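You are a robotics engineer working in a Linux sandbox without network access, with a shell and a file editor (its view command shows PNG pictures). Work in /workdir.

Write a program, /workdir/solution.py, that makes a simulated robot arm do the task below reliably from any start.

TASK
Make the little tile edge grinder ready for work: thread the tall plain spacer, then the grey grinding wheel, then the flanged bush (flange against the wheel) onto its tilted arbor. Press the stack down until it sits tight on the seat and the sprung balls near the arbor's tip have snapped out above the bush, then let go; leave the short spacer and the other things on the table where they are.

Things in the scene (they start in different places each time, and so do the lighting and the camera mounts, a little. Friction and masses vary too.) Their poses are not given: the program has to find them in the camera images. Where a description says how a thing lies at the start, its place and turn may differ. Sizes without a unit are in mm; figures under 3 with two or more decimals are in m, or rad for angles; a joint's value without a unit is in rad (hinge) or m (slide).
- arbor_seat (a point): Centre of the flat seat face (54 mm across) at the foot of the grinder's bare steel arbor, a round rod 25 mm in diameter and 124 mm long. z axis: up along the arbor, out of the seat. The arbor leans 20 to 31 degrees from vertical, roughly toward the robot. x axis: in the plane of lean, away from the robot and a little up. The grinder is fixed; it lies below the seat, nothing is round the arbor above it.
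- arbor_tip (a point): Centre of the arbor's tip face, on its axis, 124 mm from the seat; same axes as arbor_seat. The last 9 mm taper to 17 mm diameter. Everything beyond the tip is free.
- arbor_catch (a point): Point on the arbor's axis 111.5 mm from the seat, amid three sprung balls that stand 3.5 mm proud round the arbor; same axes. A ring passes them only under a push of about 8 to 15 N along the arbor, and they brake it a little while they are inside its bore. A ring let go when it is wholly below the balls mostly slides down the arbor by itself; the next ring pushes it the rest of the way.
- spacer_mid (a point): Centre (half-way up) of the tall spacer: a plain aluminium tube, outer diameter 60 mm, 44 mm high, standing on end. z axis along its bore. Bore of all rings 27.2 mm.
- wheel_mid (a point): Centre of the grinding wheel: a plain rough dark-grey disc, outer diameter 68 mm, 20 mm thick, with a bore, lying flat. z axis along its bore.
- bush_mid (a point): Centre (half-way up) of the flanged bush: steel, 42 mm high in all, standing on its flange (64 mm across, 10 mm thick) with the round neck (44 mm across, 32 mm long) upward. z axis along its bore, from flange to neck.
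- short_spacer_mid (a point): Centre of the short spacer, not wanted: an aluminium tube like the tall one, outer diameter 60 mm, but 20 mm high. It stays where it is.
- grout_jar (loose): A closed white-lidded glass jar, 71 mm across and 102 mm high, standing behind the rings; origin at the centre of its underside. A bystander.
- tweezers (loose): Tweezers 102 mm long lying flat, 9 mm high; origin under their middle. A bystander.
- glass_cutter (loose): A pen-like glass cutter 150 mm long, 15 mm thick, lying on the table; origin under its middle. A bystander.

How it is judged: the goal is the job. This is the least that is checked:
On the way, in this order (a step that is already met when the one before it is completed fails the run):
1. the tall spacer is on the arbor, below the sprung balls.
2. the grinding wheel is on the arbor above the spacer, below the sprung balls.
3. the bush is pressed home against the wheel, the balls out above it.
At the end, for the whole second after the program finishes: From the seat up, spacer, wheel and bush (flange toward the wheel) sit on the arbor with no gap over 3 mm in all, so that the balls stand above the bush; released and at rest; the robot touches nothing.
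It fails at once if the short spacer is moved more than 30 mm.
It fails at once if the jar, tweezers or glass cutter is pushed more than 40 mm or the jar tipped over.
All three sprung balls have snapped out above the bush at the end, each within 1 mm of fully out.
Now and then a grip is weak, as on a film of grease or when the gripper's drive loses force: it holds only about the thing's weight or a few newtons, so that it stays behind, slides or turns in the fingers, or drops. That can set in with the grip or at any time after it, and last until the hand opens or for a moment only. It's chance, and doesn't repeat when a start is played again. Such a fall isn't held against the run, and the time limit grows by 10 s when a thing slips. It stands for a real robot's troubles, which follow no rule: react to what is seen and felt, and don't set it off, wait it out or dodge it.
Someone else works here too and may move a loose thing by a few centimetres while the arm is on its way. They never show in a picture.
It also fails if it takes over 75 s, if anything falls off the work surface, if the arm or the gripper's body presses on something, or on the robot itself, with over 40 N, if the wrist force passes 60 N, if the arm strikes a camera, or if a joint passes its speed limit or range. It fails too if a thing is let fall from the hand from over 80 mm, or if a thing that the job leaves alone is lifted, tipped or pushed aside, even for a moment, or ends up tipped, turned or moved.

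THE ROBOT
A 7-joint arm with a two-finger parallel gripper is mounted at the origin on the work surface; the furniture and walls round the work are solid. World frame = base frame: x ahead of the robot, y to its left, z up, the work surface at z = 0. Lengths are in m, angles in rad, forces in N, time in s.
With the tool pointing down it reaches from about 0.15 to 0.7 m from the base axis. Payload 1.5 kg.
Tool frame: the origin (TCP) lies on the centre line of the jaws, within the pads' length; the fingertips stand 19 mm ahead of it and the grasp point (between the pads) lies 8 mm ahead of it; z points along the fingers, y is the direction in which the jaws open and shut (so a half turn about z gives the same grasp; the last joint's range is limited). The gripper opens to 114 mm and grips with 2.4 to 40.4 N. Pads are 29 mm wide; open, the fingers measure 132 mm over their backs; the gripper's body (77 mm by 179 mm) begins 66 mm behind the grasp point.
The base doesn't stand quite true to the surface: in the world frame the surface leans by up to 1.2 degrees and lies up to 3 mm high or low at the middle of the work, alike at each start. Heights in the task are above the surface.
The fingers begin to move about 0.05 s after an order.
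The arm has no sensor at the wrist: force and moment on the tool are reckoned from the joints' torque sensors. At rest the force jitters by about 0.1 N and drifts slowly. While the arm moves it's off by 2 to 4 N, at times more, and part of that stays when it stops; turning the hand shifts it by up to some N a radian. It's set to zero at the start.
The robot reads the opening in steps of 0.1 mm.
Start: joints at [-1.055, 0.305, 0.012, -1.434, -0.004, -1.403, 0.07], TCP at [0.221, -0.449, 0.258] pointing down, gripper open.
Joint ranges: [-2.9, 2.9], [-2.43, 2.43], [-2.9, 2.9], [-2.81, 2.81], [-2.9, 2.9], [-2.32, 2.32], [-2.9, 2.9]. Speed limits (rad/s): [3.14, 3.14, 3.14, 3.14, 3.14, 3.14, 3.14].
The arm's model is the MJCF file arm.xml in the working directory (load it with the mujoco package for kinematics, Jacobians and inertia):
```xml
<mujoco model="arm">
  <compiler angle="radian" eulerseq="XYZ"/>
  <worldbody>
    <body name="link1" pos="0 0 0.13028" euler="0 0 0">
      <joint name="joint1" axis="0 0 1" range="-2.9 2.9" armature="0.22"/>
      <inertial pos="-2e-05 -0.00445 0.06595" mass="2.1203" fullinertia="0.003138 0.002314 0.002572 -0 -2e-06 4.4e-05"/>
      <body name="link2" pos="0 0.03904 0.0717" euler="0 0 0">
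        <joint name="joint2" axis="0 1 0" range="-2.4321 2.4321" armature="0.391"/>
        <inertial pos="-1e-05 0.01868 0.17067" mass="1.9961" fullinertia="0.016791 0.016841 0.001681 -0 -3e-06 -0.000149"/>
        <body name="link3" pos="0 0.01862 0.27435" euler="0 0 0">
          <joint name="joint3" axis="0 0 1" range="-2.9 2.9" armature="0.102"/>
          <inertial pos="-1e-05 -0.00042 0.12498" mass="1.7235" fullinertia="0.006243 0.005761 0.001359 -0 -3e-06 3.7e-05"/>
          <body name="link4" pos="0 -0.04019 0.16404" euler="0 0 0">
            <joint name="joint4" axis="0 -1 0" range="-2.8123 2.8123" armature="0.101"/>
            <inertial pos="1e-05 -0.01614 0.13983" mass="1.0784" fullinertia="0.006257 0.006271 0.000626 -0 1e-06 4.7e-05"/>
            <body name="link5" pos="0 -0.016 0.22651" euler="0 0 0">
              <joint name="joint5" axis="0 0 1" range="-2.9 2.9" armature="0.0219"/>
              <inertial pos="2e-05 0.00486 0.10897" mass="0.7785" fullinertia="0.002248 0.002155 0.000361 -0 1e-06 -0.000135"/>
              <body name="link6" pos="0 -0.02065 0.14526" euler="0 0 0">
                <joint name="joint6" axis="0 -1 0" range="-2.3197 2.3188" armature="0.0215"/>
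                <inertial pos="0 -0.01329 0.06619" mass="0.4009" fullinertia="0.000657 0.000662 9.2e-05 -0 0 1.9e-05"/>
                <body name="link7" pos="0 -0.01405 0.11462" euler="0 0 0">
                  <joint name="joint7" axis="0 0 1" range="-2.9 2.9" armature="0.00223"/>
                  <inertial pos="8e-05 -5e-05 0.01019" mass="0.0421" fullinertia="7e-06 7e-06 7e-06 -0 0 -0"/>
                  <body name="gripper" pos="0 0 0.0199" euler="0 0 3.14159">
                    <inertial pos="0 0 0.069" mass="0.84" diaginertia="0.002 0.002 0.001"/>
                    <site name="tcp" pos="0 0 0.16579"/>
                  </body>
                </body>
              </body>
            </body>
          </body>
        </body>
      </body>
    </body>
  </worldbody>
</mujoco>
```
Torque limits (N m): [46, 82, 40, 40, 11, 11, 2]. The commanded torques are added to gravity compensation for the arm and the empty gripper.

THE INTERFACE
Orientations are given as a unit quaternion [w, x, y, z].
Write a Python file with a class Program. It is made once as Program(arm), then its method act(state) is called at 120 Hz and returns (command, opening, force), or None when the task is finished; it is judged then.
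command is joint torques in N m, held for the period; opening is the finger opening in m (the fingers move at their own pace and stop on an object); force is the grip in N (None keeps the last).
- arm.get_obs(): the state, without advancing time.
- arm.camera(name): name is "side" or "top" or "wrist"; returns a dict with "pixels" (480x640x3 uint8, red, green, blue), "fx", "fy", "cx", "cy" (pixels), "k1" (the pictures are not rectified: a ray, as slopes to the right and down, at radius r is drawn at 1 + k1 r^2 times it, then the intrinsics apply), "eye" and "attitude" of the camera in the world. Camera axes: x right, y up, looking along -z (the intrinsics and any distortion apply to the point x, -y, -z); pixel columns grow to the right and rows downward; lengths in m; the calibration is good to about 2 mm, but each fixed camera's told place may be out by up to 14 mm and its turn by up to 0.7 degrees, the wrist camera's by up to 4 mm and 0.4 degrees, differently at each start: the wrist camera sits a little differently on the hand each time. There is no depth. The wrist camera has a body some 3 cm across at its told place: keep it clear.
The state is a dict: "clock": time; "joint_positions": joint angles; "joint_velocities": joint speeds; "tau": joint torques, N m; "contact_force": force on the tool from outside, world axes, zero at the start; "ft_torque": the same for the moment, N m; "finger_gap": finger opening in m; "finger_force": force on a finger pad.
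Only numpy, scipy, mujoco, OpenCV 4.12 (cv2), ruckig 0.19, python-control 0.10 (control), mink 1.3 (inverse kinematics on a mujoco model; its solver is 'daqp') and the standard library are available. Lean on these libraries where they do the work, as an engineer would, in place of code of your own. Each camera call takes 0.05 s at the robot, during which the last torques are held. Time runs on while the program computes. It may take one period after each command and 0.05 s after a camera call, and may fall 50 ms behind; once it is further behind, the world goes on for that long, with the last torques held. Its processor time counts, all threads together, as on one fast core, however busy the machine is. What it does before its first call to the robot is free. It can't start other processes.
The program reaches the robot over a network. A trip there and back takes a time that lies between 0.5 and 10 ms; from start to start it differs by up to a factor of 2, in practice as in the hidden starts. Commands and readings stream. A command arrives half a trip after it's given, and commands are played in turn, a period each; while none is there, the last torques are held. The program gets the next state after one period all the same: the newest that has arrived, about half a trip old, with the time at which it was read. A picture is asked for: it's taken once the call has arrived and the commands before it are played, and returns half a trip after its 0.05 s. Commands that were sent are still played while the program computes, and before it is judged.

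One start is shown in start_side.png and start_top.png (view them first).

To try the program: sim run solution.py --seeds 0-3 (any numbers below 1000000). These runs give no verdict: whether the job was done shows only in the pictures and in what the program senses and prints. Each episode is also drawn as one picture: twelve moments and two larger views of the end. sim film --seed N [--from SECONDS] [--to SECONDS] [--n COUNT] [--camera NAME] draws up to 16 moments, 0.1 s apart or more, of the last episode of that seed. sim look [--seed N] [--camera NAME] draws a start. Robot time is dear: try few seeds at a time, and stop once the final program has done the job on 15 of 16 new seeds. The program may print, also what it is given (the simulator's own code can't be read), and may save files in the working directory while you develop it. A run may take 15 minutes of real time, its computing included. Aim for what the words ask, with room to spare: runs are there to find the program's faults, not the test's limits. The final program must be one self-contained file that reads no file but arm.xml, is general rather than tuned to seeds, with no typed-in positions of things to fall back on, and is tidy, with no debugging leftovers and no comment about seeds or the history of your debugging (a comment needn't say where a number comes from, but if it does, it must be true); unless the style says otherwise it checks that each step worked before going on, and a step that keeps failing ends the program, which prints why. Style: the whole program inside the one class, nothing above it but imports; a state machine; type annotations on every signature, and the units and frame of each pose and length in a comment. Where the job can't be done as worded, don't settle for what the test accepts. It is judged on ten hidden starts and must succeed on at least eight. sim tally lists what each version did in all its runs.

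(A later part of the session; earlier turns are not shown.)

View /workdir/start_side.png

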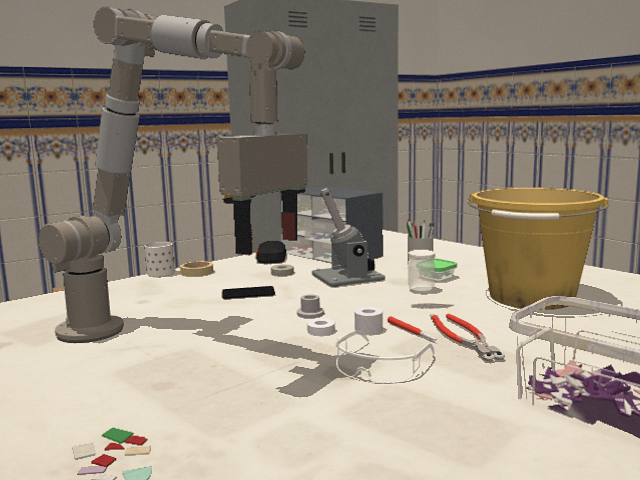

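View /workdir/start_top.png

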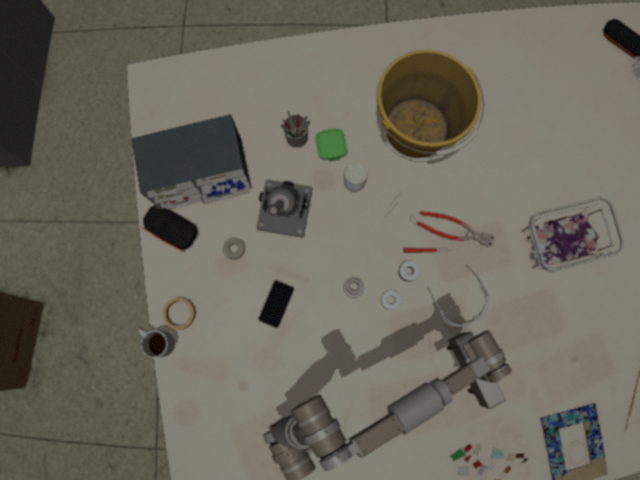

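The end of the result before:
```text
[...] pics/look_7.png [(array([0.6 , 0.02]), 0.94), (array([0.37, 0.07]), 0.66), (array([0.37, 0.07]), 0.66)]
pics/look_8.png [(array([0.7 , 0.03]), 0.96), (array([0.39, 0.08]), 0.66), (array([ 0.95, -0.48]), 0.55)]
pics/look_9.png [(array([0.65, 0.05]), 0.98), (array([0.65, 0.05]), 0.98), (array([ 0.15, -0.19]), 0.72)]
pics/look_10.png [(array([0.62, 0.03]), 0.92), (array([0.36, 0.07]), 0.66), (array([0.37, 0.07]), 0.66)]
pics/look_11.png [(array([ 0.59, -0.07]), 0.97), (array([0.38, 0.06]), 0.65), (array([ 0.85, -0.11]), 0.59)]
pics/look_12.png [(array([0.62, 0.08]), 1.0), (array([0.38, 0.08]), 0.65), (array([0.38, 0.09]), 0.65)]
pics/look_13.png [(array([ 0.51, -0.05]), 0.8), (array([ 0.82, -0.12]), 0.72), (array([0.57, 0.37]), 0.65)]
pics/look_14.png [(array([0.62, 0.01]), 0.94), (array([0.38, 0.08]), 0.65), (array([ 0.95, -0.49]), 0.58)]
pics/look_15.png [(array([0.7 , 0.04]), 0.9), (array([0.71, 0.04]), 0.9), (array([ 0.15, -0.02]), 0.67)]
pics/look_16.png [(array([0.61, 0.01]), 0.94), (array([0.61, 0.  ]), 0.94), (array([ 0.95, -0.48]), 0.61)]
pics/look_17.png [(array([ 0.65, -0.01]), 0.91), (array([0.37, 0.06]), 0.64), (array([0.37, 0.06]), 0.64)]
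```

```bash
cd /workdir; cat > solution.py <<'E'
from collections import Counter
from collections.abc import Callable, Generator, Sequence
from enum import Enum, auto
from typing import Any, NamedTuple

import cv2
import mink
import mujoco
import numpy as np
import ruckig
from numpy.typing import NDArray
from scipy.optimize import least_squares
from scipy.spatial.transform import Rotation


class Program:
    """Threads the tall spacer, the wheel and the bush onto the grinder's arbor.

    A state machine: each state is a generator that yields once per control period
    and returns the next state. Things are found by fitting their known outlines
    to the edges in the wrist camera's pictures.

    Lengths are in m, angles in rad, forces in N and times in s. Frames:
      world: the robot's base frame.
      tool:  origin at the TCP, z along the fingers, y along the jaws, camera on +x.
      level: distance along the arbor, up from its seat.
    A "pose" is the TCP's [x, y, z, tilt_x, tilt_y, yaw] in the world (m, rad): the
    tool points down with its x axis at heading yaw, then turns by the rotation
    vector (tilt_x, tilt_y, 0).
    """

    class State(Enum):
        SURVEY = auto()
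        CALIBRATE = auto()
        APPROACH = auto()
        GRASP = auto()
        LIFT = auto()
        CARRY = auto()
        THREAD = auto()
        INSPECT = auto()
        PRESS = auto()
        PUT_BACK = auto()
        SEARCH = auto()
        DONE = auto()
        FAILED = auto()

    class Body(NamedTuple):
        """A round thing, in the world frame unless noted otherwise."""
        kind: str
        foot: NDArray  # centre of the underside, m
        axis: NDArray  # unit vector from the foot to the top

    class View(NamedTuple):
        """A picture and where it was taken."""
        image: NDArray  # colours, evened out for brightness
        edges: NDArray  # see _edge_field
        clear: NDArray  # 1 where the hand does not hide the scene
        lens: NDArray  # fx, fy, cx, cy in pixels, and k1
        eye: NDArray  # told camera position, m, world
        turn: NDArray  # told camera axes (right, down, ahead), world
        tcp: NDArray  # TCP position, m, world
        tool: NDArray  # tool axes, world

    Steps = Generator[None, None, Any]  # yields once per control period

    PERIOD = 1 / 120  # s
    UP = np.array([0.0, 0.0, 1.0])  # world
    MAX_RETRIES = 3

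    # Cylinders in a thing's own frame: bottom and top above the foot (m), radius (m),
    # and whether the top rim and the wall show as edges (else it only hides others).
    SHAPES = {
        "spacer": ((0.0, 0.044, 0.030, True, True),),
        "wheel": ((0.0, 0.020, 0.034, True, True),),
        "bush": ((0.0, 0.010, 0.032, True, True), (0.010, 0.042, 0.022, True, True)),
        "short spacer": ((0.0, 0.020, 0.030, True, True),),
        "jar": ((0.0, 0.102, 0.035, True, False),),
        "arbor": ((0.0, 0.0, 0.027, True, False), (0.0, 0.104, 0.0125, False, True),
                  (0.104, 0.118, 0.015, False, False), (0.118, 0.124, 0.0089, True, False)),
    }
    STACK = ("spacer", "wheel", "bush")
    RINGS = STACK + ("short spacer",)
    BORE_RADIUS = 0.0136  # m
    CHAMFER = 0.0004  # m by which a rim shows inside its cylinder
    HOME_LEVEL = {"spacer": 0.0, "wheel": 0.044, "bush": 0.064}  # a seated ring's foot, m
    GRIP_HEIGHT = {"spacer": 0.014, "wheel": 0.005, "bush": 0.014}  # fingertips above foot, m
    TIP_LEVEL = 0.124  # m
    BALL_LEVEL = 0.1115  # m
    MATCH = 0.5  # least share of an outline that must lie on edges

    FINGERTIP = 0.019  # m, tool z
    PALM = -0.058  # m, tool z
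    FULL_OPENING = 0.114  # m
    GRIP_FORCE = 40.0  # N

    # Joint servo (N m/rad, N m s/rad) and the drives' friction (N m, N m s/rad).
    STIFFNESS = np.array([600.0, 1400, 400, 500, 50, 50, 8])
    MOTOR_DAMPING = np.array([20.0, 34, 8, 9, 1.2, 1.2, 0.08])
    LINK_DAMPING = np.array([10.0, 18, 3, 5, 0.3, 0.3, 0])
    DRY_FRICTION = np.array([0.97, 2.27, 0.86, 1.09, 0.28, 0.27, 0.06])
    VISCOUS_FRICTION = np.array([1.28, 1.5, 0.93, 1.04, 0.93, 0.93, 0.2])
    LOAD_FRICTION = 0.11  # share of a joint's load
    TORQUE_LIMIT = np.array([46.0, 82, 40, 40, 11, 11, 2])  # N m
    PLAY = np.array([0.003, 0, 0.003, 0, 0.003, 0.003, 0])  # rad, where gravity leaves it loose

    def __init__(self, arm: Any) -> None:
        cv2.setNumThreads(1)
        self.arm = arm
        self.model = mujoco.MjModel.from_xml_path("arm.xml")
        self.data = mujoco.MjData(self.model)
        self.reference = mink.Configuration(self.model)
        self.tcp_task = mink.FrameTask("tcp", "site", position_cost=1.0, orientation_cost=0.3)
        self.elbow_task = mink.PostureTask(self.model, cost=[0, 0, 3e-3, 0, 0, 0, 0], gain=0.03)
        self.elbow_task.set_target(np.zeros(7))
        self.limits = [mink.ConfigurationLimit(self.model),
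                       mink.VelocityLimit(self.model, {f"joint{i + 1}": 2.5 for i in range(7)})]

        self.sensed: dict[str, Any] = {}
        self.tcp = np.zeros(3)  # measured TCP position, m, world
        self.tool = np.eye(3)  # measured tool axes, world
        self.force = np.zeros(3)  # smoothed outside force on the tool, N, world
        self.link_speed = np.zeros(7)  # rad/s
        self.windup = np.zeros(7)  # motor ahead of link, rad
        self.reference_speed = np.zeros(7)  # rad/s
        self.integral = np.zeros(7)  # N m

        self.pose = np.zeros(6)  # commanded pose, m and rad, world
        self.push = np.zeros(3)  # commanded extra force, N, world
        self.yielding = False  # in contact the servo's integral is frozen
        self.opening = self.FULL_OPENING  # m

        self.mount = np.zeros(6)  # wrist camera's shift (m) and turn (rad), camera frame
        self.table = np.zeros(3)  # the surface is z = table @ (x, y, 1), m, world
        self.things: dict[str, Program.Body] = {}  # m, world
        self.survey_views: list[Program.View] = []
        self.held: Program.Body | None = None  # m, tool frame
        self.ring = self.STACK[0]
        self.retries: Counter[str] = Counter()
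        self.state = self.State.SURVEY
        self.machine = self._run()

    def act(self, state: dict[str, Any]) -> tuple[NDArray, float, float] | None:
        self._sense(state)
        next(self.machine, None)
        if self.state in (self.State.DONE, self.State.FAILED):
            return None
        return self._servo(), self.opening, self.GRIP_FORCE

    # ---------------------------------------------------------------- state machine

    def _run(self) -> Steps:
        states = {
            self.State.SURVEY: self._survey,
            self.State.CALIBRATE: self._calibrate,
            self.State.APPROACH: self._approach,
            self.State.GRASP: self._grasp,
            self.State.LIFT: self._lift,
            self.State.CARRY: self._carry,
            self.State.THREAD: self._thread,
            self.State.INSPECT: self._inspect,
            self.State.PRESS: self._press,
            self.State.PUT_BACK: self._put_back,
            self.State.SEARCH: self._search,
        }
        self.reference.update(self.sensed["joint_positions"])
        self.pose = self._to_pose(self.tcp, self.tool, 0.0)
        while self.state in states:
            self.state = yield from states[self.state]()

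    def _retry(self, state: State, why: str) -> State:
        """Recovers through the given state, unless this trouble keeps coming back."""
        self.retries[why] += 1
        if self.retries[why] > self.MAX_RETRIES:
            print(f"{self.sensed['clock']:.1f} s: giving up: {why}")
            return self.State.FAILED
        print(f"{self.sensed['clock']:.1f} s: {why}; going to {state.name}")
        return state

    def _survey(self) -> Steps:
        """Finds the rings, the jar and the arbor from a safe height."""
        spots = self._grinder_spots((yield from self._look("top")))
        views = self.survey_views = yield from self._scan()
        found = self._find_standing(views, self.RINGS + ("jar",), np.array([0.5, 0.0]), 0.38, 0.58)
        yield
        found.update(self._find_arbor(views, spots))
        self.things = found
        for kind in self.STACK + ("arbor",):
            if kind not in found:
                return self._retry(self.State.SURVEY, f"the {kind} was not found")
        return self.State.CALIBRATE

    def _calibrate(self) -> Steps:
        """Sees the arbor from both sides, which fixes it, the camera mount and the table."""
        views = list(self.survey_views)
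        arbor = self.things["arbor"]
        side = np.copysign(1.0, self.things[self.ring].foot[1] - arbor.foot[1])
        for turn in (-1.2 * side, 1.2 * side):  # rad from the plane of lean
            yaw = self._heading(-arbor.axis) + turn
            yield from self._move(self._on_axis(self.TIP_LEVEL + 0.045, yaw))
            views.append((yield from self._look()))
        kinds = [kind for kind in self.things if kind != "jar"]
        fitted = self._fit(views, [self.things[kind] for kind in kinds],
                           reaches=(9, 5, 3, 1.5, 1.5), calibrate=True)
        self.things.update(zip(kinds, fitted))
        if min(self._match([view], self.things["arbor"]) for view in views[-2:]) < self.MATCH:
            return self._retry(self.State.SURVEY, "the views of the arbor disagree")
        feet = np.array([body.foot for body in fitted if body.kind in self.RINGS])  # m, world
        middle = feet.mean(axis=0)
        flat, rise = (feet - middle)[:, :2], (feet - middle)[:, 2]
        slope = np.linalg.solve(flat.T @ flat + 0.003 * np.eye(2), flat.T @ rise)
        self.table = np.append(slope, middle[2] - slope @ middle[:2])
        return self.State.APPROACH

    def _approach(self) -> Steps:
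        """Hovers over the ring, turned so that the hand has room, and finds it afresh."""
        ring = self.things[self.ring]
        self.opening = self._grip_width() + 0.024  # m
        view = max(self.survey_views, key=lambda view: self._match([view], ring))
        yaw = self._grasp_yaw(view)
        hover = self._grasp_pose(yaw, 0.10)
        if not (yield from self._move(self._overhead(self.pose), self._overhead(hover), hover,
                                      stop=self._bumped(25.0))):
            return self._retry(self.State.SEARCH, f"bumped on the way to the {self.ring}")
        view = yield from self._look()
        if not self._refind(view):
            return self._retry(self.State.SEARCH, f"the {self.ring} is not where it was")
        if self._crowding(view, yaw) > self._crowding(view, self._grasp_yaw(view)) + 1.0:
            self.survey_views = [view]
            return self._retry(self.State.APPROACH, f"no room for the hand at the {self.ring}")
        return self.State.GRASP

    def _grasp(self) -> Steps:
        """Takes a last look from just above the ring, then goes down and grips it."""
        yaw = self.pose[5]
        aimed = self.things[self.ring].foot  # m, world
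        above = self._height() - self.GRIP_HEIGHT[self.ring] + 0.02  # m above the grasp
        if not (yield from self._move(self._grasp_pose(yaw, above), speed=0.2,
                                      stop=self._bumped(14.0))):
            return self._retry(self.State.APPROACH, f"bumped above the {self.ring}")
        if not self._refind((yield from self._look())):
            return self._retry(self.State.APPROACH, f"lost sight of the {self.ring}")
        moved = np.linalg.norm(self.things[self.ring].foot - aimed)  # m
        if moved > 0.005:
            return self._retry(self.State.APPROACH, f"the {self.ring} has moved")
        if not (yield from self._move(self._grasp_pose(yaw, 0.0), speed=0.08,
                                      stop=self._bumped(12.0))):
            return self._retry(self.State.APPROACH, f"bumped beside the {self.ring}")
        yield from self._fingers(self._grip_width() - 0.02)
        if not self._gripping():
            yield from self._release()
            return self._retry(self.State.APPROACH, f"the fingers missed the {self.ring}")
        self.held = self._in_tool(self.things[self.ring], self.tcp, self.tool)
        return self.State.LIFT

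    def _lift(self) -> Steps:
        """Lifts the ring a little and checks that it came along."""
        yield from self._move(self._grasp_pose(self.pose[5], 0.025), speed=0.15)
        seen = self._find_held((yield from self._look()))
        if seen is None or not self._gripping():
            yield from self._release()
            return self._retry(self.State.GRASP, f"the {self.ring} stayed behind")
        slip = np.linalg.norm(seen.foot - self.held.foot)  # m
        self.held = seen
        if slip > 0.006:
            return self._retry(self.State.PUT_BACK, f"the {self.ring} slid as it was lifted")
        return self.State.CARRY

    def _carry(self) -> Steps:
        """Brings the ring in line with the arbor, a little beyond its tip."""
        gate = self._ring_at(self.TIP_LEVEL + 0.03, self._thread_yaw())
        if not (yield from self._move(self._overhead(self.pose), gate, speed=0.35,
                                      stop=lambda: not self._gripping())):
            return self._retry(self.State.SEARCH, f"the {self.ring} dropped")
        return self.State.THREAD

    def _thread(self) -> Steps:
        """Measures how the ring sits in the fingers and pushes it over the balls."""
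        seen = self._find_held((yield from self._look()))
        if not self._gripping():
            return self._retry(self.State.SEARCH, f"the {self.ring} dropped")
        if seen is None:
            return self._retry(self.State.PUT_BACK, f"the {self.ring} is not seen in the hand")
        self.held = seen
        if np.arccos(-seen.axis[2]) > 0.3:
            return self._retry(self.State.PUT_BACK, f"the {self.ring} turned in the fingers")
        yaw = self._thread_yaw()
        if not (yield from self._move(self._ring_at(self.TIP_LEVEL + 0.006, yaw), speed=0.1,
                                      stop=lambda: not self._gripping())):
            return self._retry(self.State.INSPECT, f"the {self.ring} dropped")
        # Level of the ring's foot (m): past home, unless the palm would meet the tip first.
        level = max(self.HOME_LEVEL[self.ring] - 0.008,
                    self.TIP_LEVEL + 0.007 + self.PALM - seen.foot[2])
        yield from self._push_to(self._ring_at(level, yaw))
        return self.State.INSPECT

    def _inspect(self) -> Steps:
        """Lets go, backs off along the arbor and sees how far down the ring is."""
        yield from self._release()
        self.opening = self.FULL_OPENING
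        back = self.TIP_LEVEL + 0.025 + self.FINGERTIP - self._level(self.pose[:3])  # m
        yield from self._move(self._shifted(self.pose, back * self.things["arbor"].axis), speed=0.25)
        self.yielding = False
        ring = self._find_threaded((yield from self._look()))
        if ring is None:
            return self._retry(self.State.SEARCH, f"the {self.ring} is not on the arbor")
        level = self._level(ring.foot)  # m
        if self.ring == self.STACK[-1]:
            if level > self.HOME_LEVEL[self.ring] + 0.002:
                return self._retry(self.State.PRESS, "the stack is not tight")
            if level < self.HOME_LEVEL[self.ring] - 0.008:
                return self._retry(self.State.INSPECT, "a ring is missing under the bush")
            print(f"{self.sensed['clock']:.1f} s: the stack is home")
            return self.State.DONE
        if level + self._height() > self.BALL_LEVEL - 0.008:
            return self._retry(self.State.PRESS, f"the {self.ring} is not below the balls")
        del self.things[self.ring]
        self.ring = self.STACK[self.STACK.index(self.ring) + 1]
        return self.State.APPROACH

    def _press(self) -> Steps:
        """Pushes the ring down with the fingertips, one on each side of the arbor."""
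        yaw = self._thread_yaw()
        self.opening = 0.049 if self.ring == "bush" else 0.040  # m: clears the neck or the balls
        yield from self._move(self._on_axis(self.TIP_LEVEL + 0.04, yaw), speed=0.2)
        yield from self._fingers(self.opening)
        face = self.HOME_LEVEL[self.ring] + self.SHAPES[self.ring][0][1]  # level at home, m
        level = max(face - 0.006, self.TIP_LEVEL + 0.007 + self.PALM - self.FINGERTIP)  # m
        yield from self._push_to(self._on_axis(level, yaw))
        return self.State.INSPECT

    def _put_back(self) -> Steps:
        """Stands a badly held ring back where it came from, for a fresh grip."""
        ring = self.things[self.ring]
        away = np.linalg.norm((self.tcp - ring.foot)[:2]) > 0.03  # m
        yaw = self._grasp_yaw(self.survey_views[-1]) if away else self.pose[5]
        place = self._placing(self.held, ring, yaw)
        if away:
            yield from self._move(self._overhead(self.pose), self._overhead(place),
                                  self._shifted(place, 0.04 * self.UP), speed=0.35,
                                  stop=lambda: not self._gripping())
            if not self._gripping():
                return self._retry(self.State.SEARCH, f"the {self.ring} dropped")
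        yield from self._move(place, speed=0.05, stop=self._bumped(8.0))
        yield from self._release()
        return self.State.GRASP

    def _search(self) -> Steps:
        """Looks over the whole work area, and on the arbor, for a lost ring."""
        self.opening = self.FULL_OPENING
        yield from self._move(self._overhead(self.pose))
        views = self.survey_views = yield from self._scan()
        kinds = [kind for kind in self.RINGS if kind in self.things]
        found = self._find_standing(views, kinds, np.array([0.45, 0.0]), 0.35, 0.6)
        self.things.update(found)
        if self.ring in found:
            return self.State.APPROACH
        yield from self._move(self._on_axis(self.TIP_LEVEL + 0.06, self._thread_yaw()))
        return self._retry(self.State.INSPECT, f"the {self.ring} is not standing on the table")

    # ---------------------------------------------------------------- poses

    @staticmethod
    def _unit(vectors: NDArray) -> NDArray:
        return vectors / np.maximum(np.linalg.norm(vectors, axis=-1, keepdims=True), 1e-12)

    @staticmethod
    def _heading(vector: NDArray) -> float:
        """Angle (rad) of a world vector about the vertical."""
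        return float(np.arctan2(vector[1], vector[0]))

    @staticmethod
    def _shifted(pose: NDArray, shift: NDArray) -> NDArray:
        """The pose moved by shift (m, world)."""
        return np.concatenate([pose[:3] + shift, pose[3:]])

    @staticmethod
    def _tool_axes(pose: NDArray) -> NDArray:
        """The tool's axes (world) at a pose."""
        tilt = cv2.Rodrigues(np.array([pose[3], pose[4], 0.0]))[0]
        return tilt @ cv2.Rodrigues(np.array([0.0, 0.0, pose[5]]))[0] * [1, -1, -1]

    def _to_pose(self, tcp: NDArray, tool: NDArray, near: float) -> NDArray:
        """The pose of a TCP position (m, world) and tool axes, its yaw close to near (rad)."""
        tilt = Rotation.align_vectors(-tool[:, 2], self.UP)[0]
        yaw = np.unwrap([near, self._heading(tilt.inv().apply(tool[:, 0]))])[1]
        return np.array([*tcp, *tilt.as_rotvec()[:2], yaw])

    def _placing(self, held: Body, goal: Body, yaw: float) -> NDArray:
        """The pose, at about this yaw (rad), that puts held (m, tool) onto goal (m, world)."""
        tilt = Rotation.align_vectors(goal.axis, self.UP)[0].as_rotvec()
        tool = (self._tool_axes(np.array([0, 0, 0, *tilt[:2], yaw]))
                @ Rotation.align_vectors(-self.UP, held.axis)[0].as_matrix())
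        return self._to_pose(goal.foot - tool @ held.foot, tool, yaw)

    def _in_tool(self, body: Body, tcp: NDArray, tool: NDArray) -> Body:
        """A body (m, world) in the frame of a tool at tcp (m, world)."""
        return self.Body(body.kind, (body.foot - tcp) @ tool, body.axis @ tool)

    def _pointing_at(self, body: Body, height: float, yaw: float) -> NDArray:
        """The pose on a body's axis with the fingertips at height (m) above its foot."""
        ahead = self.Body(body.kind, (self.FINGERTIP + height) * self.UP, -self.UP)  # m, tool
        return self._placing(ahead, body, yaw)

    def _grasp_pose(self, yaw: float, above: float) -> NDArray:
        """The pose that lies above (m) the grasp of the ring on the table."""
        return self._pointing_at(self.things[self.ring], self.GRIP_HEIGHT[self.ring] + above, yaw)

    def _on_axis(self, level: float, yaw: float) -> NDArray:
        """The pose in line with the arbor with the fingertips at a level (m)."""
        return self._pointing_at(self.things["arbor"], level, yaw)

    def _ring_at(self, level: float, yaw: float) -> NDArray:
        """The pose that has the held ring in line with the arbor, its foot at a level (m)."""
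        arbor = self.things["arbor"]
        return self._shifted(self._placing(self.held, arbor, yaw), level * arbor.axis)

    def _overhead(self, pose: NDArray) -> NDArray:
        """The pose raised clear of the arbor's tip, leaning out where the arm's reach asks it."""
        arbor = self.things["arbor"]
        safe = (arbor.foot + self.TIP_LEVEL * arbor.axis)[2] + 0.06  # m, world z
        raised = self._shifted(pose, max(safe - pose[2], 0.0) * self.UP)
        lean = min((np.hypot(*pose[:2]) - 0.6) / 0.3, 0.45)  # rad
        if lean > np.hypot(*pose[3:5]):
            raised[3:5] = lean * self._unit(np.array([pose[1], -pose[0]]))
        return raised

    def _level(self, point: NDArray) -> float:
        """Level (m) of a point (m, world)."""
        arbor = self.things["arbor"]
        return float((point - arbor.foot) @ arbor.axis)

    def _height(self) -> float:
        """Height (m) of the ring in work."""
        return self.SHAPES[self.ring][-1][1]

    def _grip_width(self) -> float:
        """Diameter (m) of the ring in work where it is gripped."""
        return 2 * self.SHAPES[self.ring][-1][2]

    def _thread_yaw(self) -> float:
        """The nearer yaw (rad) with the jaws in the plane of lean: the ring rests on a pad."""
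        lean = self._heading(-self.things["arbor"].axis)
        return lean + np.copysign(np.pi / 2, self.pose[5] - lean)

    def _grasp_yaw(self, view: View) -> float:
        """A yaw (rad) with room for the hand that needs little turning before and after."""
        yaws = self._heading(self.things[self.ring].foot) + np.linspace(-2.4, 2.4, 25)
        lean = self._heading(-self.things["arbor"].axis)
        turning = abs(yaws - self.pose[5]) + abs(abs(yaws - lean) - np.pi / 2)
        return float(yaws[np.argmin(self._crowding(view, yaws) + 0.1 * turning)])

    def _crowding(self, view: View, yaws: NDArray | float) -> NDArray:
        """For grasps at these yaws (rad): 0 with ample room, over 1 when it gets tight."""
        ring, arbor = self.things[self.ring], self.things["arbor"]
        yaws = np.atleast_1d(yaws)[:, None]

        def tool_xy(points: NDArray) -> tuple[NDArray, NDArray]:
            """Tool x and |y| (m) at each yaw of points (m, world)."""
            x, y, _ = (points - ring.foot).T
            return x * np.cos(yaws) + y * np.sin(yaws), abs(x * np.sin(yaws) - y * np.cos(yaws))

        # Tall things as discs: centre (m, world) and radius (m). The first is the motor.
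        discs = [(arbor.foot + level * arbor.axis, radius)
                 for level, radius in ((-0.04, 0.08), (0.0, 0.045), (0.064, 0.035), (0.124, 0.016))]
        if "jar" in self.things:
            discs.append((self.things["jar"].foot, 0.037))
        x, y = tool_xy(np.array([centre for centre, _ in discs]))
        to_body = np.hypot(np.maximum(abs(x) - 0.039, 0), np.maximum(y - 0.09, 0))  # m
        to_camera = np.hypot(x - 0.08, y) - 0.02  # m
        room = (np.minimum(to_body, to_camera) - [radius for _, radius in discs]).min(axis=1)
        x, y = tool_xy(self._clutter(view))
        inner = self._grip_width() / 2 + 0.012  # pad of the open finger, m, tool y
        under = (abs(x) < 0.02) & (y > inner - 0.003) & (y < inner + 0.018)
        return np.maximum(0.04 - room, 0) ** 2 / 0.02 ** 2 + np.minimum(under.sum(axis=1) / 20, 2.5)

    # ---------------------------------------------------------------- motion

    def _sense(self, state: dict[str, Any]) -> None:
        """Takes in a reading. Angles are read at the links and speeds at the motors."""
        last, self.sensed = self.sensed or state, state
        elapsed = state["clock"] - last["clock"]  # s
        if elapsed > self.PERIOD / 4:
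            self.link_speed = (state["joint_positions"] - last["joint_positions"]) / elapsed
            motor_speed = (state["joint_velocities"] + last["joint_velocities"]) / 2
            self.windup = np.clip(self.windup * np.exp(-elapsed / 1.0)
                                  + (motor_speed - self.link_speed) * elapsed, -self.PLAY, self.PLAY)
            self.force += 0.2 * (state["contact_force"] - self.force)
        self.data.qpos[:] = state["joint_positions"]
        self.data.qvel[:] = 0
        mujoco.mj_forward(self.model, self.data)
        self.tcp = self.data.site("tcp").xpos.copy()
        self.tool = self.data.site("tcp").xmat.reshape(3, 3).copy()

    def _servo(self) -> NDArray:
        """Joint torques (N m) that follow the commanded pose and add the commanded push."""
        self.tcp_task.set_target(mink.SE3.from_rotation_and_translation(
            mink.SO3.from_matrix(self._tool_axes(self.pose)), self.pose[:3]))
        # Servoing the motors' angles keeps the links from rattling in the gears' play.
        error = self.reference.q - self.sensed["joint_positions"] - self.windup  # rad
        speed = mink.solve_ik(self.reference, [self.tcp_task, self.elbow_task], self.PERIOD,
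                              "daqp", damping=1e-8, limits=self.limits)  # rad/s
        self.reference.integrate_inplace(speed, self.PERIOD)
        last_speed, self.reference_speed = self.reference_speed, speed

        gravity = self.data.qfrc_bias.copy()
        self.data.qvel[:] = speed
        self.data.qacc[:] = np.clip((speed - last_speed) / self.PERIOD, -12, 12)
        mujoco.mj_inverse(self.model, self.data)
        jacobian = np.zeros((3, 7))
        mujoco.mj_jacSite(self.model, self.data, jacobian, None, self.model.site("tcp").id)
        friction = self.DRY_FRICTION + self.LOAD_FRICTION * abs(gravity)
        if not self.yielding:
            self.integral = np.clip(self.integral + 2.5 * self.STIFFNESS * error * self.PERIOD,
                                    -2 * friction, 2 * friction)
        torque = (self.data.qfrc_inverse - gravity + self.push @ jacobian
                  + self.STIFFNESS * error + self.integral
                  + self.MOTOR_DAMPING * ((speed + last_speed) / 2 - self.sensed["joint_velocities"])
                  + self.LINK_DAMPING * (last_speed - self.link_speed)
                  + self.VISCOUS_FRICTION * speed
                  + 0.8 * friction * np.tanh((speed + 3 * error) / 0.006))
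        return np.clip(torque, -self.TORQUE_LIMIT / 2, self.TORQUE_LIMIT / 2)

    def _wait(self, seconds: float) -> Steps:
        for _ in range(round(seconds / self.PERIOD)):
            yield

    def _move(self, *poses: NDArray, speed: float = 0.5,
              stop: Callable[[], bool] | None = None) -> Steps:
        """Moves through the poses at speed (m/s), rounding the corners; False if stopped."""
        legs, begin, end = [], 0.0, 0.0
        for step in np.diff([self.pose, *poses], axis=0):
            request = ruckig.InputParameter(1)
            size = max(np.linalg.norm(step[:3]), np.hypot(*step[3:5]) / 3, abs(step[5]) / 4, 1e-4)
            request.target_position = [size]  # m, turns counted as an equivalent length
            request.max_velocity = [speed]
            request.max_acceleration = [1.5]
            request.max_jerk = [12.0]
            leg = ruckig.Trajectory(1)
            ruckig.Ruckig(1).calculate(request, leg)
            begin = max(end - 0.3, begin)
            end = max(end, begin + leg.duration)
            legs.append((begin, leg, step / size))
        start, clock, pace, stopped = self.pose, 0.0, 1.0, False
        while clock < end and pace > 0:
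            stopped = stopped or (stop is not None and stop())
            if stopped:
                pace = max(pace - 3.0 * self.PERIOD / speed, 0.0)
            clock += pace * self.PERIOD
            self.pose = start + sum(
                leg.at_time(min(max(clock - begin, 0.0), leg.duration))[0][0] * direction
                for begin, leg, direction in legs)
            yield
        return not stopped

    def _push_to(self, goal: NDArray) -> Steps:
        """Slides down the arbor, soft sideways, to the goal pose or until a firm push stalls."""
        axis = self.things["arbor"].axis
        yield from self._wait(0.15)
        self.yielding = True
        unloaded = self.force @ axis  # N
        target = (self.pose - goal)[:3] @ axis  # commanded distance left, m
        trail, push, speed = [], 0.0, 0.0  # measured distances left (m), N, m/s
        for _ in range(round(6.0 / self.PERIOD)):
            left = (self.tcp - goal[:3]) @ axis
            trail.append(left)
            felt = self.force @ axis - unloaded
            stalled = len(trail) > 40 and trail[-40] - left < 0.0003 and (felt > 25 or push > 29)
            if left < 0.001 or stalled:
                break
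            wanted = np.clip(min(25 * (0.003 - (left - target)), 12 * target), 0.0, 0.05)
            speed += np.clip(wanted - speed, -0.008, 0.004)
            target -= speed * self.PERIOD
            rate = min(25000 * (left - target), 8 * (30 - felt))  # N/s
            push = np.clip(push + rate * self.PERIOD, 0.0, 30.0)
            self.pose, self.push = self._shifted(goal, target * axis), -push * axis
            yield
        for share in np.linspace(1, 0, 18):
            self.pose = self._shifted(goal, (left + share * (target - left)) * axis)
            self.push = -share * push * axis
            yield

    def _bumped(self, force: float) -> Callable[[], bool]:
        """A test for the outside force having changed by more than force (N) from now."""
        before = self.force.copy()
        return lambda: bool(np.linalg.norm(self.force - before) > force)

    def _fingers(self, opening: float) -> Steps:
        """Orders an opening (m) and waits until the fingers stand still."""
        self.opening = opening
        gaps = []  # m
        while len(gaps) < 18 or (abs(gaps[-1] - gaps[-8]) > 0.0003 and len(gaps) < 180):
            gaps.append(self.sensed["finger_gap"])
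            yield

    def _release(self) -> Steps:
        yield from self._fingers(self._grip_width() + 0.024)

    def _gripping(self) -> bool:
        return abs(self.sensed["finger_gap"] - self._grip_width()) < 0.005  # m

    # ---------------------------------------------------------------- pictures

    def _scan(self) -> Steps:
        """Views of the work area from an arc high above it, nearest end first."""
        views = []
        headings = [-0.45, 0.0, 0.45]  # rad, world
        for heading in headings if self.pose[1] < 0 else headings[::-1]:
            x, y = np.cos(heading), np.sin(heading)
            pose = np.array([0.39 * x, 0.39 * y, 0.34, 0.33 * y, -0.33 * x, heading])  # m, rad, world
            yield from self._move(pose)
            views.append((yield from self._look()))
        return views

    def _look(self, camera: str = "wrist") -> Steps:
        """Lets the arm settle and returns a View."""
        yield from self._wait(0.15)
        shot = self.arm.camera(camera)
        image = cv2.GaussianBlur(shot["pixels"].astype(np.float32), (0, 0), 0.7)
        image *= 170 / np.percentile(image[::8, ::8], 75)
        clear = np.zeros(image.shape[:2], np.uint8)
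        clear[3:-3, 3:-3] = 1
        turn = Rotation.from_quat(shot["attitude"], scalar_first=True).as_matrix() * [1, -1, -1]
        lens = np.array([shot[key] for key in ("fx", "fy", "cx", "cy", "k1")])
        view = self.View(image, self._edge_field(image), clear, lens, np.array(shot["eye"]), turn,
                         self.tcp, self.tool)
        if camera == "wrist":
            half = self.sensed["finger_gap"] / 2  # m
            finger = np.array([(x, half + y, z) for x in (-0.018, 0.018) for y, z in  # m, tool
                               ((-0.003, 0.022), (0.012, 0.022), (-0.003, -0.058), (0.02, -0.058))])
            for corners in (finger, finger * [1, -1, 1]):
                pixels = self._project(view, self.tcp + corners @ self.tool.T)
                cv2.fillConvexPoly(clear, cv2.convexHull(pixels.astype(np.int32)), 0)
            clear[385:] = 0  # rows taken up by the gripper's body
        self._sense(self.arm.get_obs())
        yield
        return view

    @staticmethod
    def _edge_field(image: NDArray) -> NDArray:
        """Cosine and sine of twice the gradient's direction, fading out on faint edges."""
        dx, dy = (cv2.Sobel(image, cv2.CV_32F, *order, scale=1 / 8) for order in ((1, 0), (0, 1)))
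        mean = np.full((1, 3), 1 / 3, np.float32)
        xx, yy, xy = (cv2.transform(a * b, mean) for a, b in ((dx, dx), (dy, dy), (dx, dy)))
        norm = xx + yy + 4.0
        return cv2.merge([(xx - yy) / norm, 2 * xy / norm])

    @staticmethod
    def _sample(image: NDArray, pixels: NDArray) -> NDArray:
        return cv2.remap(image, pixels.astype(np.float32), None, cv2.INTER_LINEAR)

    def _project(self, view: View, points: NDArray, mount: NDArray | None = None) -> NDArray:
        """Pixels of points (m, world), by default with the current estimate of the mount."""
        mount = self.mount if mount is None else mount
        rays = (points - (view.eye + view.turn @ mount[:3])) @ (view.turn @ cv2.Rodrigues(mount[3:])[0])
        slopes = rays[..., :2] / np.maximum(rays[..., 2:], 1e-3)
        squared = np.minimum(slopes[..., :1] ** 2 + slopes[..., 1:] ** 2, 1.8)
        return slopes * (1 + view.lens[4] * squared) * view.lens[:2] + view.lens[2:4]

    def _outline(self, view: View, body: Body, count: int) -> tuple[NDArray, ...]:
        """Points (m, world), pixels, image normals and visibility along a body's edges.

        The body's foot and axis may hold many guesses; each gives a row. A rim has count points.
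        """
        feet, axes = np.broadcast_arrays(np.atleast_2d(body.foot), np.atleast_2d(body.axis))
        to_eye = view.eye - feet
        eye_z = (to_eye * axes).sum(axis=1, keepdims=True)  # m, body frame with x toward the eye
        front = self._unit(to_eye - eye_z * axes)
        eye_x = (to_eye * front).sum(axis=1, keepdims=True) + 1e-9  # m
        circle = np.tile(np.linspace(0, 2 * np.pi, count, endpoint=False), (len(feet), 1))
        parts = []  # angle (rad), radius (m), height (m), runs along the axis, shows
        for low, high, radius, rim, wall in self.SHAPES[body.kind]:
            if rim:
                parts.append((circle, radius - self.CHAMFER, high, 0, 1))
            if wall:
                limb = np.arccos(np.minimum(radius / eye_x, 1))
                parts.append((limb * np.linspace(-0.8, 0.8, count // 3), 0.97 * radius, low, 0,
                              (eye_x - radius) * (high - low) > 0.003 * eye_z))
                heights = np.linspace(low, high, int(count * (high - low) / 0.16) + 2)[1:-1]
                parts += [(side * limb, radius, heights, 1, eye_x > radius + 0.03) for side in (-1, 1)]
        if body.kind in self.RINGS:
            parts.append((circle, self.BORE_RADIUS, high, 0, 1))
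        angle, radius, z, straight, shows = np.concatenate(
            [np.broadcast_arrays(*part) for part in parts], axis=2)
        cos, sin = np.cos(angle), np.sin(angle)
        x, y, seen = radius * cos, radius * sin, shows > 0
        nearest = (y * y - x * (eye_x - x)) / ((eye_x - x) ** 2 + y * y)  # share of the line of sight
        for low, high, radius, _, _ in self.SHAPES[body.kind][1:]:
            share = np.clip(nearest, np.maximum(low - z, 0) / (eye_z - z), (high - z) / (eye_z - z))
            seen &= (z >= high) | (np.hypot(x + share * (eye_x - x), y - share * y) > 0.96 * radius)
        frame = np.stack([front, np.cross(axes, front), axes], axis=1)
        points = feet[:, None] + np.stack([x, y, z], axis=-1) @ frame
        tangents = np.stack([-sin * (1 - straight), cos * (1 - straight), straight], axis=-1) @ frame
        pixels = self._project(view, points)
        along = self._unit(self._project(view, points + 1e-4 * tangents) - pixels)
        return points, pixels, along[..., ::-1] * [1, -1], seen & (self._sample(view.clear, pixels) > 0)

    def _scores(self, views: Sequence[View], guesses: Body, count: int) -> NDArray:
        """For each guess, the share of its visible outline that lies along edges."""
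        total, visible = 0.0, 0
        for view in views:
            _, pixels, normals, seen = self._outline(view, guesses, count)
            edges, x, y = self._sample(view.edges, pixels), normals[..., 0], normals[..., 1]
            total += (seen * (edges[..., 0] * (x * x - y * y) + edges[..., 1] * 2 * x * y)).sum(axis=1)
            visible += seen.sum(axis=1)
        return total / np.maximum(visible, count)

    def _match(self, views: Sequence[View], body: Body) -> float:
        return float(self._scores(views, body, 32)[0])

    def _best(self, views: Sequence[View], guesses: Body) -> Body:
        """The best of many guesses, whose feet (m, world) and axes broadcast together."""
        feet, axes = (a.reshape(-1, 3) for a in np.broadcast_arrays(guesses.foot, guesses.axis))
        best = self._scores(views, self.Body(guesses.kind, feet, axes), 16).argmax()
        return self.Body(guesses.kind, feet[best], axes[best])

    def _edge_points(self, view: View, body: Body, reach: float) -> tuple[NDArray, ...]:
        """Outline points (m from the foot, world axes), the pixels of the edges found
        within reach (pixels) of them, and their normals weighted by contrast."""
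        points, pixels, normals, seen = (a[0] for a in self._outline(view, body, 32))
        steps = np.arange(-reach - 1, reach + 1.1, 0.5)  # pixels
        profile = self._sample(view.image, pixels[:, None] + steps[:, None] * normals[:, None])
        slope = np.linalg.norm(profile[:, 2:] - profile[:, :-2], axis=2)
        before, peak, after, steps = slope[:, :-2], slope[:, 1:-1], slope[:, 2:], steps[2:-2]
        merit = ((peak >= before) & (peak > after) & (peak > 3)) * peak / (peak + 10)
        best = (merit * np.exp(-(steps / reach) ** 2)).argmax(axis=1)
        before, peak, after, merit = (a[np.arange(len(best)), best] for a in (before, peak, after, merit))
        offset = steps[best] + 0.25 * (before - after) / np.minimum(before - 2 * peak + after, -1e-6)
        seen &= merit > 0
        return ((points - body.foot)[seen], (pixels + offset[:, None] * normals)[seen],
                (normals * np.sqrt(merit)[:, None])[seen])

    def _fit(self, views: Sequence[View], bodies: Sequence[Body], freedom: NDArray | None = None,
             reaches: Sequence[float] = (4, 2.5, 1.5), calibrate: bool = False) -> list[Body]:
        """Draws bodies onto the edges within each of reaches (pixels) in turn.

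        Rows of freedom are the ways a body may move, each of a likely size: a shift (m) and
        a turn (rad) in world axes. By default all may shift, and the arbor may also turn.
        With calibrate, the wrist camera's mount is fitted too.
        """
        free = np.diag([0.01] * 3 + [0.1] * 3)
        ways = [freedom if freedom is not None else free[:6 if body.kind == "arbor" else 3]
                for body in bodies]
        cuts = np.cumsum([len(way) for way in ways])
        mount_spread = np.repeat([0.002, 0.004], 3)  # m and rad, camera frame

        def unpack(unknowns: NDArray) -> tuple[NDArray, NDArray, NDArray]:
            """Feet (m, world), turns (rad, world) and the mount."""
            *shares, mount = np.split(unknowns, cuts)
            moves = np.array([share @ way for share, way in zip(shares, ways)])
            return (moves[:, :3] + [body.foot for body in bodies], moves[:, 3:],
                    mount * mount_spread if calibrate else self.mount)

        def residuals(unknowns: NDArray, matches: list[tuple], reach: float) -> NDArray:
            """A weak prior, and distances to the edges (pixels) with outliers played down."""
            feet, turns, mount = unpack(unknowns)
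            errors = np.concatenate([
                ((self._project(view, feet[owner] + arms + np.cross(turns[owner], arms), mount)
                  - pixels) * normals).sum(axis=1) for view, owner, arms, pixels, normals in matches])
            return np.append(0.3 * unknowns, errors / (1 + (4 * errors / reach) ** 2) ** 0.3)

        for reach in reaches:
            matches = []
            for view in views:
                edges = [self._edge_points(view, body, reach) for body in bodies]
                owner = np.repeat(np.arange(len(bodies)), [len(edge[0]) for edge in edges])
                matches.append((view, owner, *map(np.concatenate, zip(*edges))))
            start = np.append(np.zeros(cuts[-1]), self.mount / mount_spread if calibrate else [])
            feet, turns, self.mount = unpack(
                least_squares(residuals, start, args=(matches, reach), max_nfev=5).x)
            bodies = [self.Body(body.kind, foot, self._unit(body.axis + np.cross(turn, body.axis)))
                      for body, foot, turn in zip(bodies, feet, turns)]
        return list(bodies)

    def _plane(self, centre: NDArray, normal: NDArray, half_x: float, half_y: float,
               step: float) -> NDArray:
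        """A grid of points (m, world) on a plane; half sizes and step in m."""
        across = self._unit(np.cross(normal, [1, 0, 0]))
        return (centre + np.arange(-half_x, half_x, step)[:, None, None] * np.cross(across, normal)
                + np.arange(-half_y, half_y, step)[:, None] * across)

    def _circles(self, views: Sequence[View], plane: NDArray, radii: Sequence[float]) -> NDArray:
        """How well circles of all the radii (m) show round each point of a plane (m, world)."""
        field, cover = 0.0, 0.0
        for view in views:
            pixels = self._project(view, plane)
            clear = cv2.erode(self._sample(view.clear, pixels), None).astype(np.float32)[..., None]
            field += self._edge_field(self._sample(view.image, pixels)) * clear
            cover += clear
        cos, sin = cv2.split(field / np.maximum(cover, 1))
        cells = np.array(radii) / np.linalg.norm(plane[0, 1] - plane[0, 0])
        size = int(cells.max()) + 2
        y, x = np.mgrid[-size:size + 1, -size:size + 1]
        angle = 2 * np.arctan2(y, x)
        hoops = [np.exp(-(np.hypot(x, y) - radius) ** 2 / 0.8) for radius in cells]
        return np.min([(cv2.filter2D(cos, -1, hoop * np.cos(angle))
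                        + cv2.filter2D(sin, -1, hoop * np.sin(angle))) / hoop.sum()
                       for hoop in hoops], axis=0)

    @staticmethod
    def _peaks(score: NDArray, points: NDArray, count: int, apart: float) -> list[NDArray]:
        """Up to count of the best-scoring points (m, world), no closer than apart (m)."""
        worthy = score > max(0.1, score.max() / 2)
        score, points, peaks = score[worthy], points[worthy], []
        while len(score) and len(peaks) < count:
            peaks.append(points[score.argmax()])
            far = np.linalg.norm(points - peaks[-1], axis=1) > apart
            score, points = score[far], points[far]
        return peaks

    # ---------------------------------------------------------------- finding things

    def _standing(self, kind: str, place: NDArray) -> Body:
        """A thing upright on the table at place (x, y in m, world)."""
        foot = np.array([*place[:2], self.table @ [*place[:2], 1.0]])
        return self.Body(kind, foot, self._unit(np.append(-self.table[:2], 1.0)))

    def _grinder_spots(self, top: View) -> list[NDArray]:
        """Centres (m, world) of lone dark patches of the grinder's size, likeliest first."""
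        step = 0.005  # m
        plane = self._plane(np.array([0.55, 0.0, 0.05]), self.UP, 0.4, 0.65, step)  # m, world
        grey = self._sample(top.image, self._project(top, plane)).mean(axis=2)
        dark = (grey < 0.85 * np.median(grey)).astype(np.float32)
        radius = np.hypot(*np.mgrid[-26:27, -26:27]) * step  # m
        patch, surround = radius < 0.065, (radius > 0.10) & (radius < 0.13)
        score = cv2.filter2D(dark, -1, patch / patch.sum() - surround / surround.sum())
        distance = np.hypot(plane[..., 0], plane[..., 1])  # m from the robot's axis
        return self._peaks(score * ((distance > 0.35) & (distance < 0.8)), plane, 3, 0.08)

    def _find_arbor(self, views: Sequence[View], spots: Sequence[NDArray]) -> dict[str, Body]:
        """Seeks the seat's rim above each spot (m, world), then the lean that fits the rod."""

        def leaning(lean: NDArray | float, heading: NDArray | float) -> NDArray:
            """Unit vectors (world) that lean (rad) away from heading (rad)."""
            return np.stack([-np.sin(lean) * np.cos(heading), -np.sin(lean) * np.sin(heading),
                             np.cos(lean)], axis=-1)

        for spot in spots:
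            heading = self._heading(spot)
            planes = np.array([self._plane(np.append(spot[:2], z), leaning(0.44, heading),
                                           0.1, 0.1, 0.002) for z in np.arange(0.08, 0.2, 0.004)])
            rims = np.array([self._circles(views, plane, [self.SHAPES["arbor"][0][2]])
                             for plane in planes])
            axes = leaning(*np.meshgrid(np.arange(0.3, 0.6, 0.015),
                                        heading + np.arange(-0.7, 0.7, 0.035)))
            for seat in self._peaks(rims, planes, 6, 0.008):
                arbor, = self._fit(views, [self._best(views, self.Body("arbor", seat, axes))])
                if self._match(views, arbor) > self.MATCH:
                    return {"arbor": arbor}
        return {}

    def _find_standing(self, views: Sequence[View], kinds: Sequence[str], centre: NDArray,
                       half_x: float, half_y: float) -> dict[str, Body]:
        """Things upright on the table within half_x, half_y (m) of centre (m, world)."""
        # A single view cannot tell height well, so it keeps things on the known surface.
        sliding = 0.01 * np.array([[1, 0, self.table[0], 0, 0, 0], [0, 1, self.table[1], 0, 0, 0]])
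        freedom, step = (sliding, 0.0015) if len(views) == 1 else (None, 0.0025)  # step in m
        candidates = []
        for kind in kinds:
            _, height, radius, _, _ = self.SHAPES[kind][-1]
            _, foot, axis = self._standing(kind, centre)
            plane = self._plane(foot + height * axis, axis, half_x, half_y, step)
            radii = [radius - self.CHAMFER] + [self.BORE_RADIUS] * (kind in self.RINGS)
            for top in self._peaks(self._circles(views, plane, radii), plane, 3, 0.02):
                body, = self._fit(views, [self._standing(kind, top - height * axis)], freedom)
                if abs(body.foot[2] - self._standing(kind, body.foot).foot[2]) < 0.014:
                    candidates.append((self._match(views, body), body))
        found: dict[str, Program.Body] = {}
        for match, body in sorted(candidates, key=lambda candidate: -candidate[0]):
            taken = any(np.linalg.norm(body.foot - other.foot) < 0.045 for other in found.values())
            if match > self.MATCH and not taken:
                found.setdefault(body.kind, body)
        return found

    def _refind(self, view: View) -> bool:
        """Updates the ring in work from a view of its surroundings; False if it is not there."""
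        kinds = [kind for kind in self.RINGS if kind in self.things]
        found = self._find_standing([view], kinds, self.things[self.ring].foot, 0.11, 0.11)
        self.things.update(found)
        return self.ring in found

    def _clutter(self, view: View) -> NDArray:
        """Table points (m, world) near the ring under something thin, coloured or another ring."""
        ring = self.things[self.ring]
        plane = self._plane(ring.foot + 0.005 * ring.axis, ring.axis, 0.08, 0.08, 0.002)
        pixels = self._project(view, plane)
        patch = self._sample(view.image, pixels) + 10
        grey = patch.mean(axis=2)
        hue = patch / grey[..., None]
        taken = np.linalg.norm(hue - np.median(hue, axis=(0, 1)), axis=2) > 0.2
        taken |= cv2.morphologyEx(grey, cv2.MORPH_BLACKHAT, np.ones((5, 5), np.uint8)) > 20
        taken &= self._sample(view.clear, pixels) > 0
        taken &= np.linalg.norm(plane - ring.foot, axis=2) > 0.041
        for other in self.things.values():
            if other.kind != ring.kind:
                taken |= np.linalg.norm(plane - other.foot, axis=2) < 0.04
        return plane[taken]

    def _find_held(self, view: View) -> Body | None:
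        """The ring between the pads (m, tool), seeking farther afield if it has slipped."""
        x, y, z = view.tool.T
        freedom = np.zeros((4, 6))
        freedom[:3, :3], freedom[3, 3:] = [0.005 * x, 0.005 * y, 0.005 * z], 0.03 * y
        top = self.held.foot + self._height() * self.held.axis  # m, tool
        top = view.tcp + top[0] * x + top[2] * z  # m, world
        # Ranges of the top's shift along tool x and z (m) and of the turn about tool y (rad).
        for sideways, lengthways, turning in ((0.0045, 0.0045, 0.01), (0.016, 0.03, 0.6)):
            dx, dz, turn = (a[..., None] for a in np.meshgrid(
                np.arange(-sideways, sideways, 0.0015), np.arange(-0.0045, lengthways, 0.0025),
                np.arange(-turning, turning, 0.1)))
            axes = np.sin(turn) * x - np.cos(turn) * z
            guesses = self.Body(self.ring, top + dx * x + dz * z - self._height() * axes, axes)
            ring, = self._fit([view], [self._best([view], guesses)], freedom, (6, 4, 2.5, 1.5))
            if self._match([view], ring) > self.MATCH:
                return self._in_tool(ring, view.tcp, view.tool)
        return None

    def _find_threaded(self, view: View) -> Body | None:
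        """The ring in work (m, world) if it is anywhere on the arbor."""
        arbor = self.things["arbor"]
        uphill = self._unit(self.UP - arbor.axis[2] * arbor.axis)
        hanging = arbor.foot - 0.001 * uphill  # m, world: a loose bore rests on top of the rod
        levels = np.arange(-0.004, self.TIP_LEVEL, 0.001)[:, None]  # m
        guess = self._best([view], self.Body(self.ring, hanging + levels * arbor.axis, arbor.axis))
        ring, = self._fit([view], [guess])
        return ring if self._match([view], ring) > 0.8 * self.MATCH else None
E
cat > dev/wrap.py <<'E'


import pickle as _pk, time as _t, os as _os
_Base=Program
class Program(_Base):
    def __init__(s,arm):
        np.set_printoptions(precision=1,suppress=True,linewidth=170)
        s.L=[];s.P=[];s.ev=[];s.last=None;s.tag=None
        class A:
            get_obs=staticmethod(arm.get_obs)
            def camera(_,n):
                c=arm.camera(n);rec=dict(c,name=n,t=s.sensed['clock'],tcp=s.tcp,tool=s.tool,gap=s.sensed['finger_gap'],state=s.state.name,ring=s.ring,mount=s.mount.copy(),table=s.table.copy(),things={k:tuple(v) for k,v in s.things.items()},held=s.held and tuple(s.held))
                s.dump(('pic',rec));return c
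        super().__init__(A())
    def dump(s,x):
        with open(f'data/run_{s.tag}.pkl','ab') as f:_pk.dump(x,f)
    def act(s,st):
        if s.tag is None: s.tag=str(_t.time_ns()//1000%10**10);print('TAG',s.tag)
        r=super().act(st)
        s.L.append(np.r_[st['clock'],s.state.value,s.tcp,s.pose,st['contact_force'],s.push,st['finger_gap'],st['finger_force'],st['joint_positions'],s.reference.q,r[0] if r else np.zeros(7)])
        if s.state!=s.last: s.ev.append(f"{s.state.name[:5]}@{st['clock']:.1f}");s.last=s.state
        if len(s.L)>=30 or r is None: s.dump(('log',np.array(s.L)));s.L=[]
        if r is None: print(' '.join(s.ev))
        return s.inject(r,st) if r else r
    def inject(s,r,st): return r
    def _calibrate(s):
        print('survey',{k:round(s._match(s.survey_views,b),2) for k,b in s.things.items()})
        r=yield from super()._calibrate();a=s.things['arbor']
        print('mount',s.mount*1e3,'table',s.table*1e3,'seat',a.foot*1e3,'lean %.1f az %.1f'%(np.degrees(np.arccos(a.axis[2])),np.degrees(s._heading(-a.axis)-s._heading(a.foot))));return r
    def _refind(s,v):
        o=s.things[s.ring].foot;r=super()._refind(v);print(' refind',s.ring,r,(s.things[s.ring].foot-o)*1e3,'%.2f'%s._match([v],s.things[s.ring]),end=';');return r
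    def _find_held(s,v):
        r=super()._find_held(v)
        print('\n held',*((r.foot*1e3,'d',(r.foot-s.held.foot)*1e3,np.degrees(r.axis[:2]),'%.2f'%s._match([v],s.Body(r.kind,v.tcp+v.tool@r.foot,v.tool@r.axis))) if r else (None,)),end=';');return r
    def _push_to(s,g,*a,**k):
        r=yield from super()._push_to(g,*a,**k);print(' pushed: held foot %.1f tips %.1f'%(1e3*s._level(s.tcp+s.tool@s.held.foot),1e3*s._level(s.tcp)-19),end=';');return r
    def _find_threaded(s,v):
        r=super()._find_threaded(v);a=s.things['arbor']
        print(' threaded',*(('%.1f'%(1e3*s._level(r.foot)),(r.foot-a.foot-s._level(r.foot)*a.axis)*1e3,'%.2f'%s._match([v],r)) if r else (None,)));return r
E
cat > dev/go.sh <<'E'
#!/bin/bash
# usage: go.sh seeds [extra.py]
cd /workdir; cat solution.py dev/wrap.py $2 > dev/dbg.py
sim run dev/dbg.py --seeds $1 | tee /tmp/out.txt
awk '/^seed [0-9]+:/{s=$2;sub(":","",s)} /TAG/{print s,$2}' /tmp/out.txt | while read s t; do mv data/run_$t.pkl data/s$s.pkl; done
E
chmod +x dev/go.sh
cat > dev/rep.py <<'E'
import sys,pickle,numpy as np,cv2,time
sys.path.insert(0,'.');from solution import Program
np.set_printoptions(precision=2,suppress=True,linewidth=170)
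def load(seed):
    P=[];L=[]
    with open(f'data/s{seed}.pkl','rb') as f:
        while 1:
            try:k,x=pickle.load(f)
            except EOFError:break
            (P if k=='pic' else L).append(x)
    return P,np.vstack(L)
def drain(g):
    try:
        while 1:next(g)
    except StopIteration as e:return e.value
def view(p,c,restore=True):
    class A:
        camera=lambda s,n:c
        get_obs=lambda s:None
    p.arm=A();p._sense=lambda s:None;p.tcp=c['tcp'];p.tool=c['tool'];p.sensed=dict(finger_gap=c['gap'],clock=c['t'])
    if restore:
        p.mount=c['mount'].copy();p.table=c['table'];p.ring=c['ring'];p.things={k:p.Body(*v) for k,v in c['things'].items()};p.held=c['held'] and p.Body(*c['held'])
    return drain(p._look(c['name']))
def draw(p,v,B,z=1):
    im=cv2.resize(v.image[:,:,::-1].clip(0,255).astype(np.uint8),None,fx=z,fy=z)
    for b in B:
        _,px,_,s=p._outline(v,b,32)
        for x in px[s]:cv2.circle(im,tuple(np.round((x+.5)*z-.5).astype(int)),1,(0,0,255),-1)
    return im
def tile(T,n,f='/tmp/m.png'):
    T=T+[T[0]*0]*(-len(T)%n);cv2.imwrite(f,np.vstack([np.hstack(T[i:i+n]) for i in range(0,len(T),n)]))
E
cat > dev/dry.py <<'E'
import sys;sys.path.insert(0,'dev')
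from rep import *;from plant import Plant;import mujoco
l,pp=pickle.load(open('data/p1_s1.pkl','rb'));p=Program(None);V=[]
for c in pp:
    p.data.qpos[:]=c['q'];mujoco.mj_forward(p.model,p.data);V.append(view(p,dict(c,tcp=p.data.site_xpos[0].copy(),tool=p.data.site_xmat[0].reshape(3,3).copy()),False))
seq=[V[i] for i in (0,2,3,4,11,13)]
class D(Program):
    def _look(s,c='wrist'):
        yield from s._wait(.2);return seq.pop(0) if seq else V[3]
    def _find_held(s,v): super()._find_held(v);return s.held
    def _find_threaded(s,v): super()._find_threaded(v);a=s.things['arbor'];return s.Body(s.ring,a.foot+a.axis*s.HOME_LEVEL[s.ring],a.axis)
p=D(None);pl=Plant(float(sys.argv[1]),float(sys.argv[2]));gap=.114;last=None;vm=0;em=0
while 1:
    o=pl.obs();o['finger_gap']=gap;t=time.process_time();r=p.act(o);t=time.process_time()-t
    if t>.05:print('   cpu',round(t,2))
    if p.state!=last:print(round(o['clock'],1),p.state,p.pose,vm,round(em*1e3,1));last=p.state;vm=0;em=0
    if r is None:break
    pl.step(r[0]);gap+=np.clip(max(r[1],p._grip_width())-gap,-.001,.001);vm=np.maximum(vm,abs(pl.w));em=max(em,np.linalg.norm(p.tcp-p.pose[:3]))
print({k:b.foot*1e3 for k,b in p.things.items()},p.mount*1e3,p.table*1e3)
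E
export OMP_NUM_THREADS=1 OPENBLAS_NUM_THREADS=1; python dev/dry.py 0.003 1;  python dev/dry.py 0.010 .85 | tail -8
```

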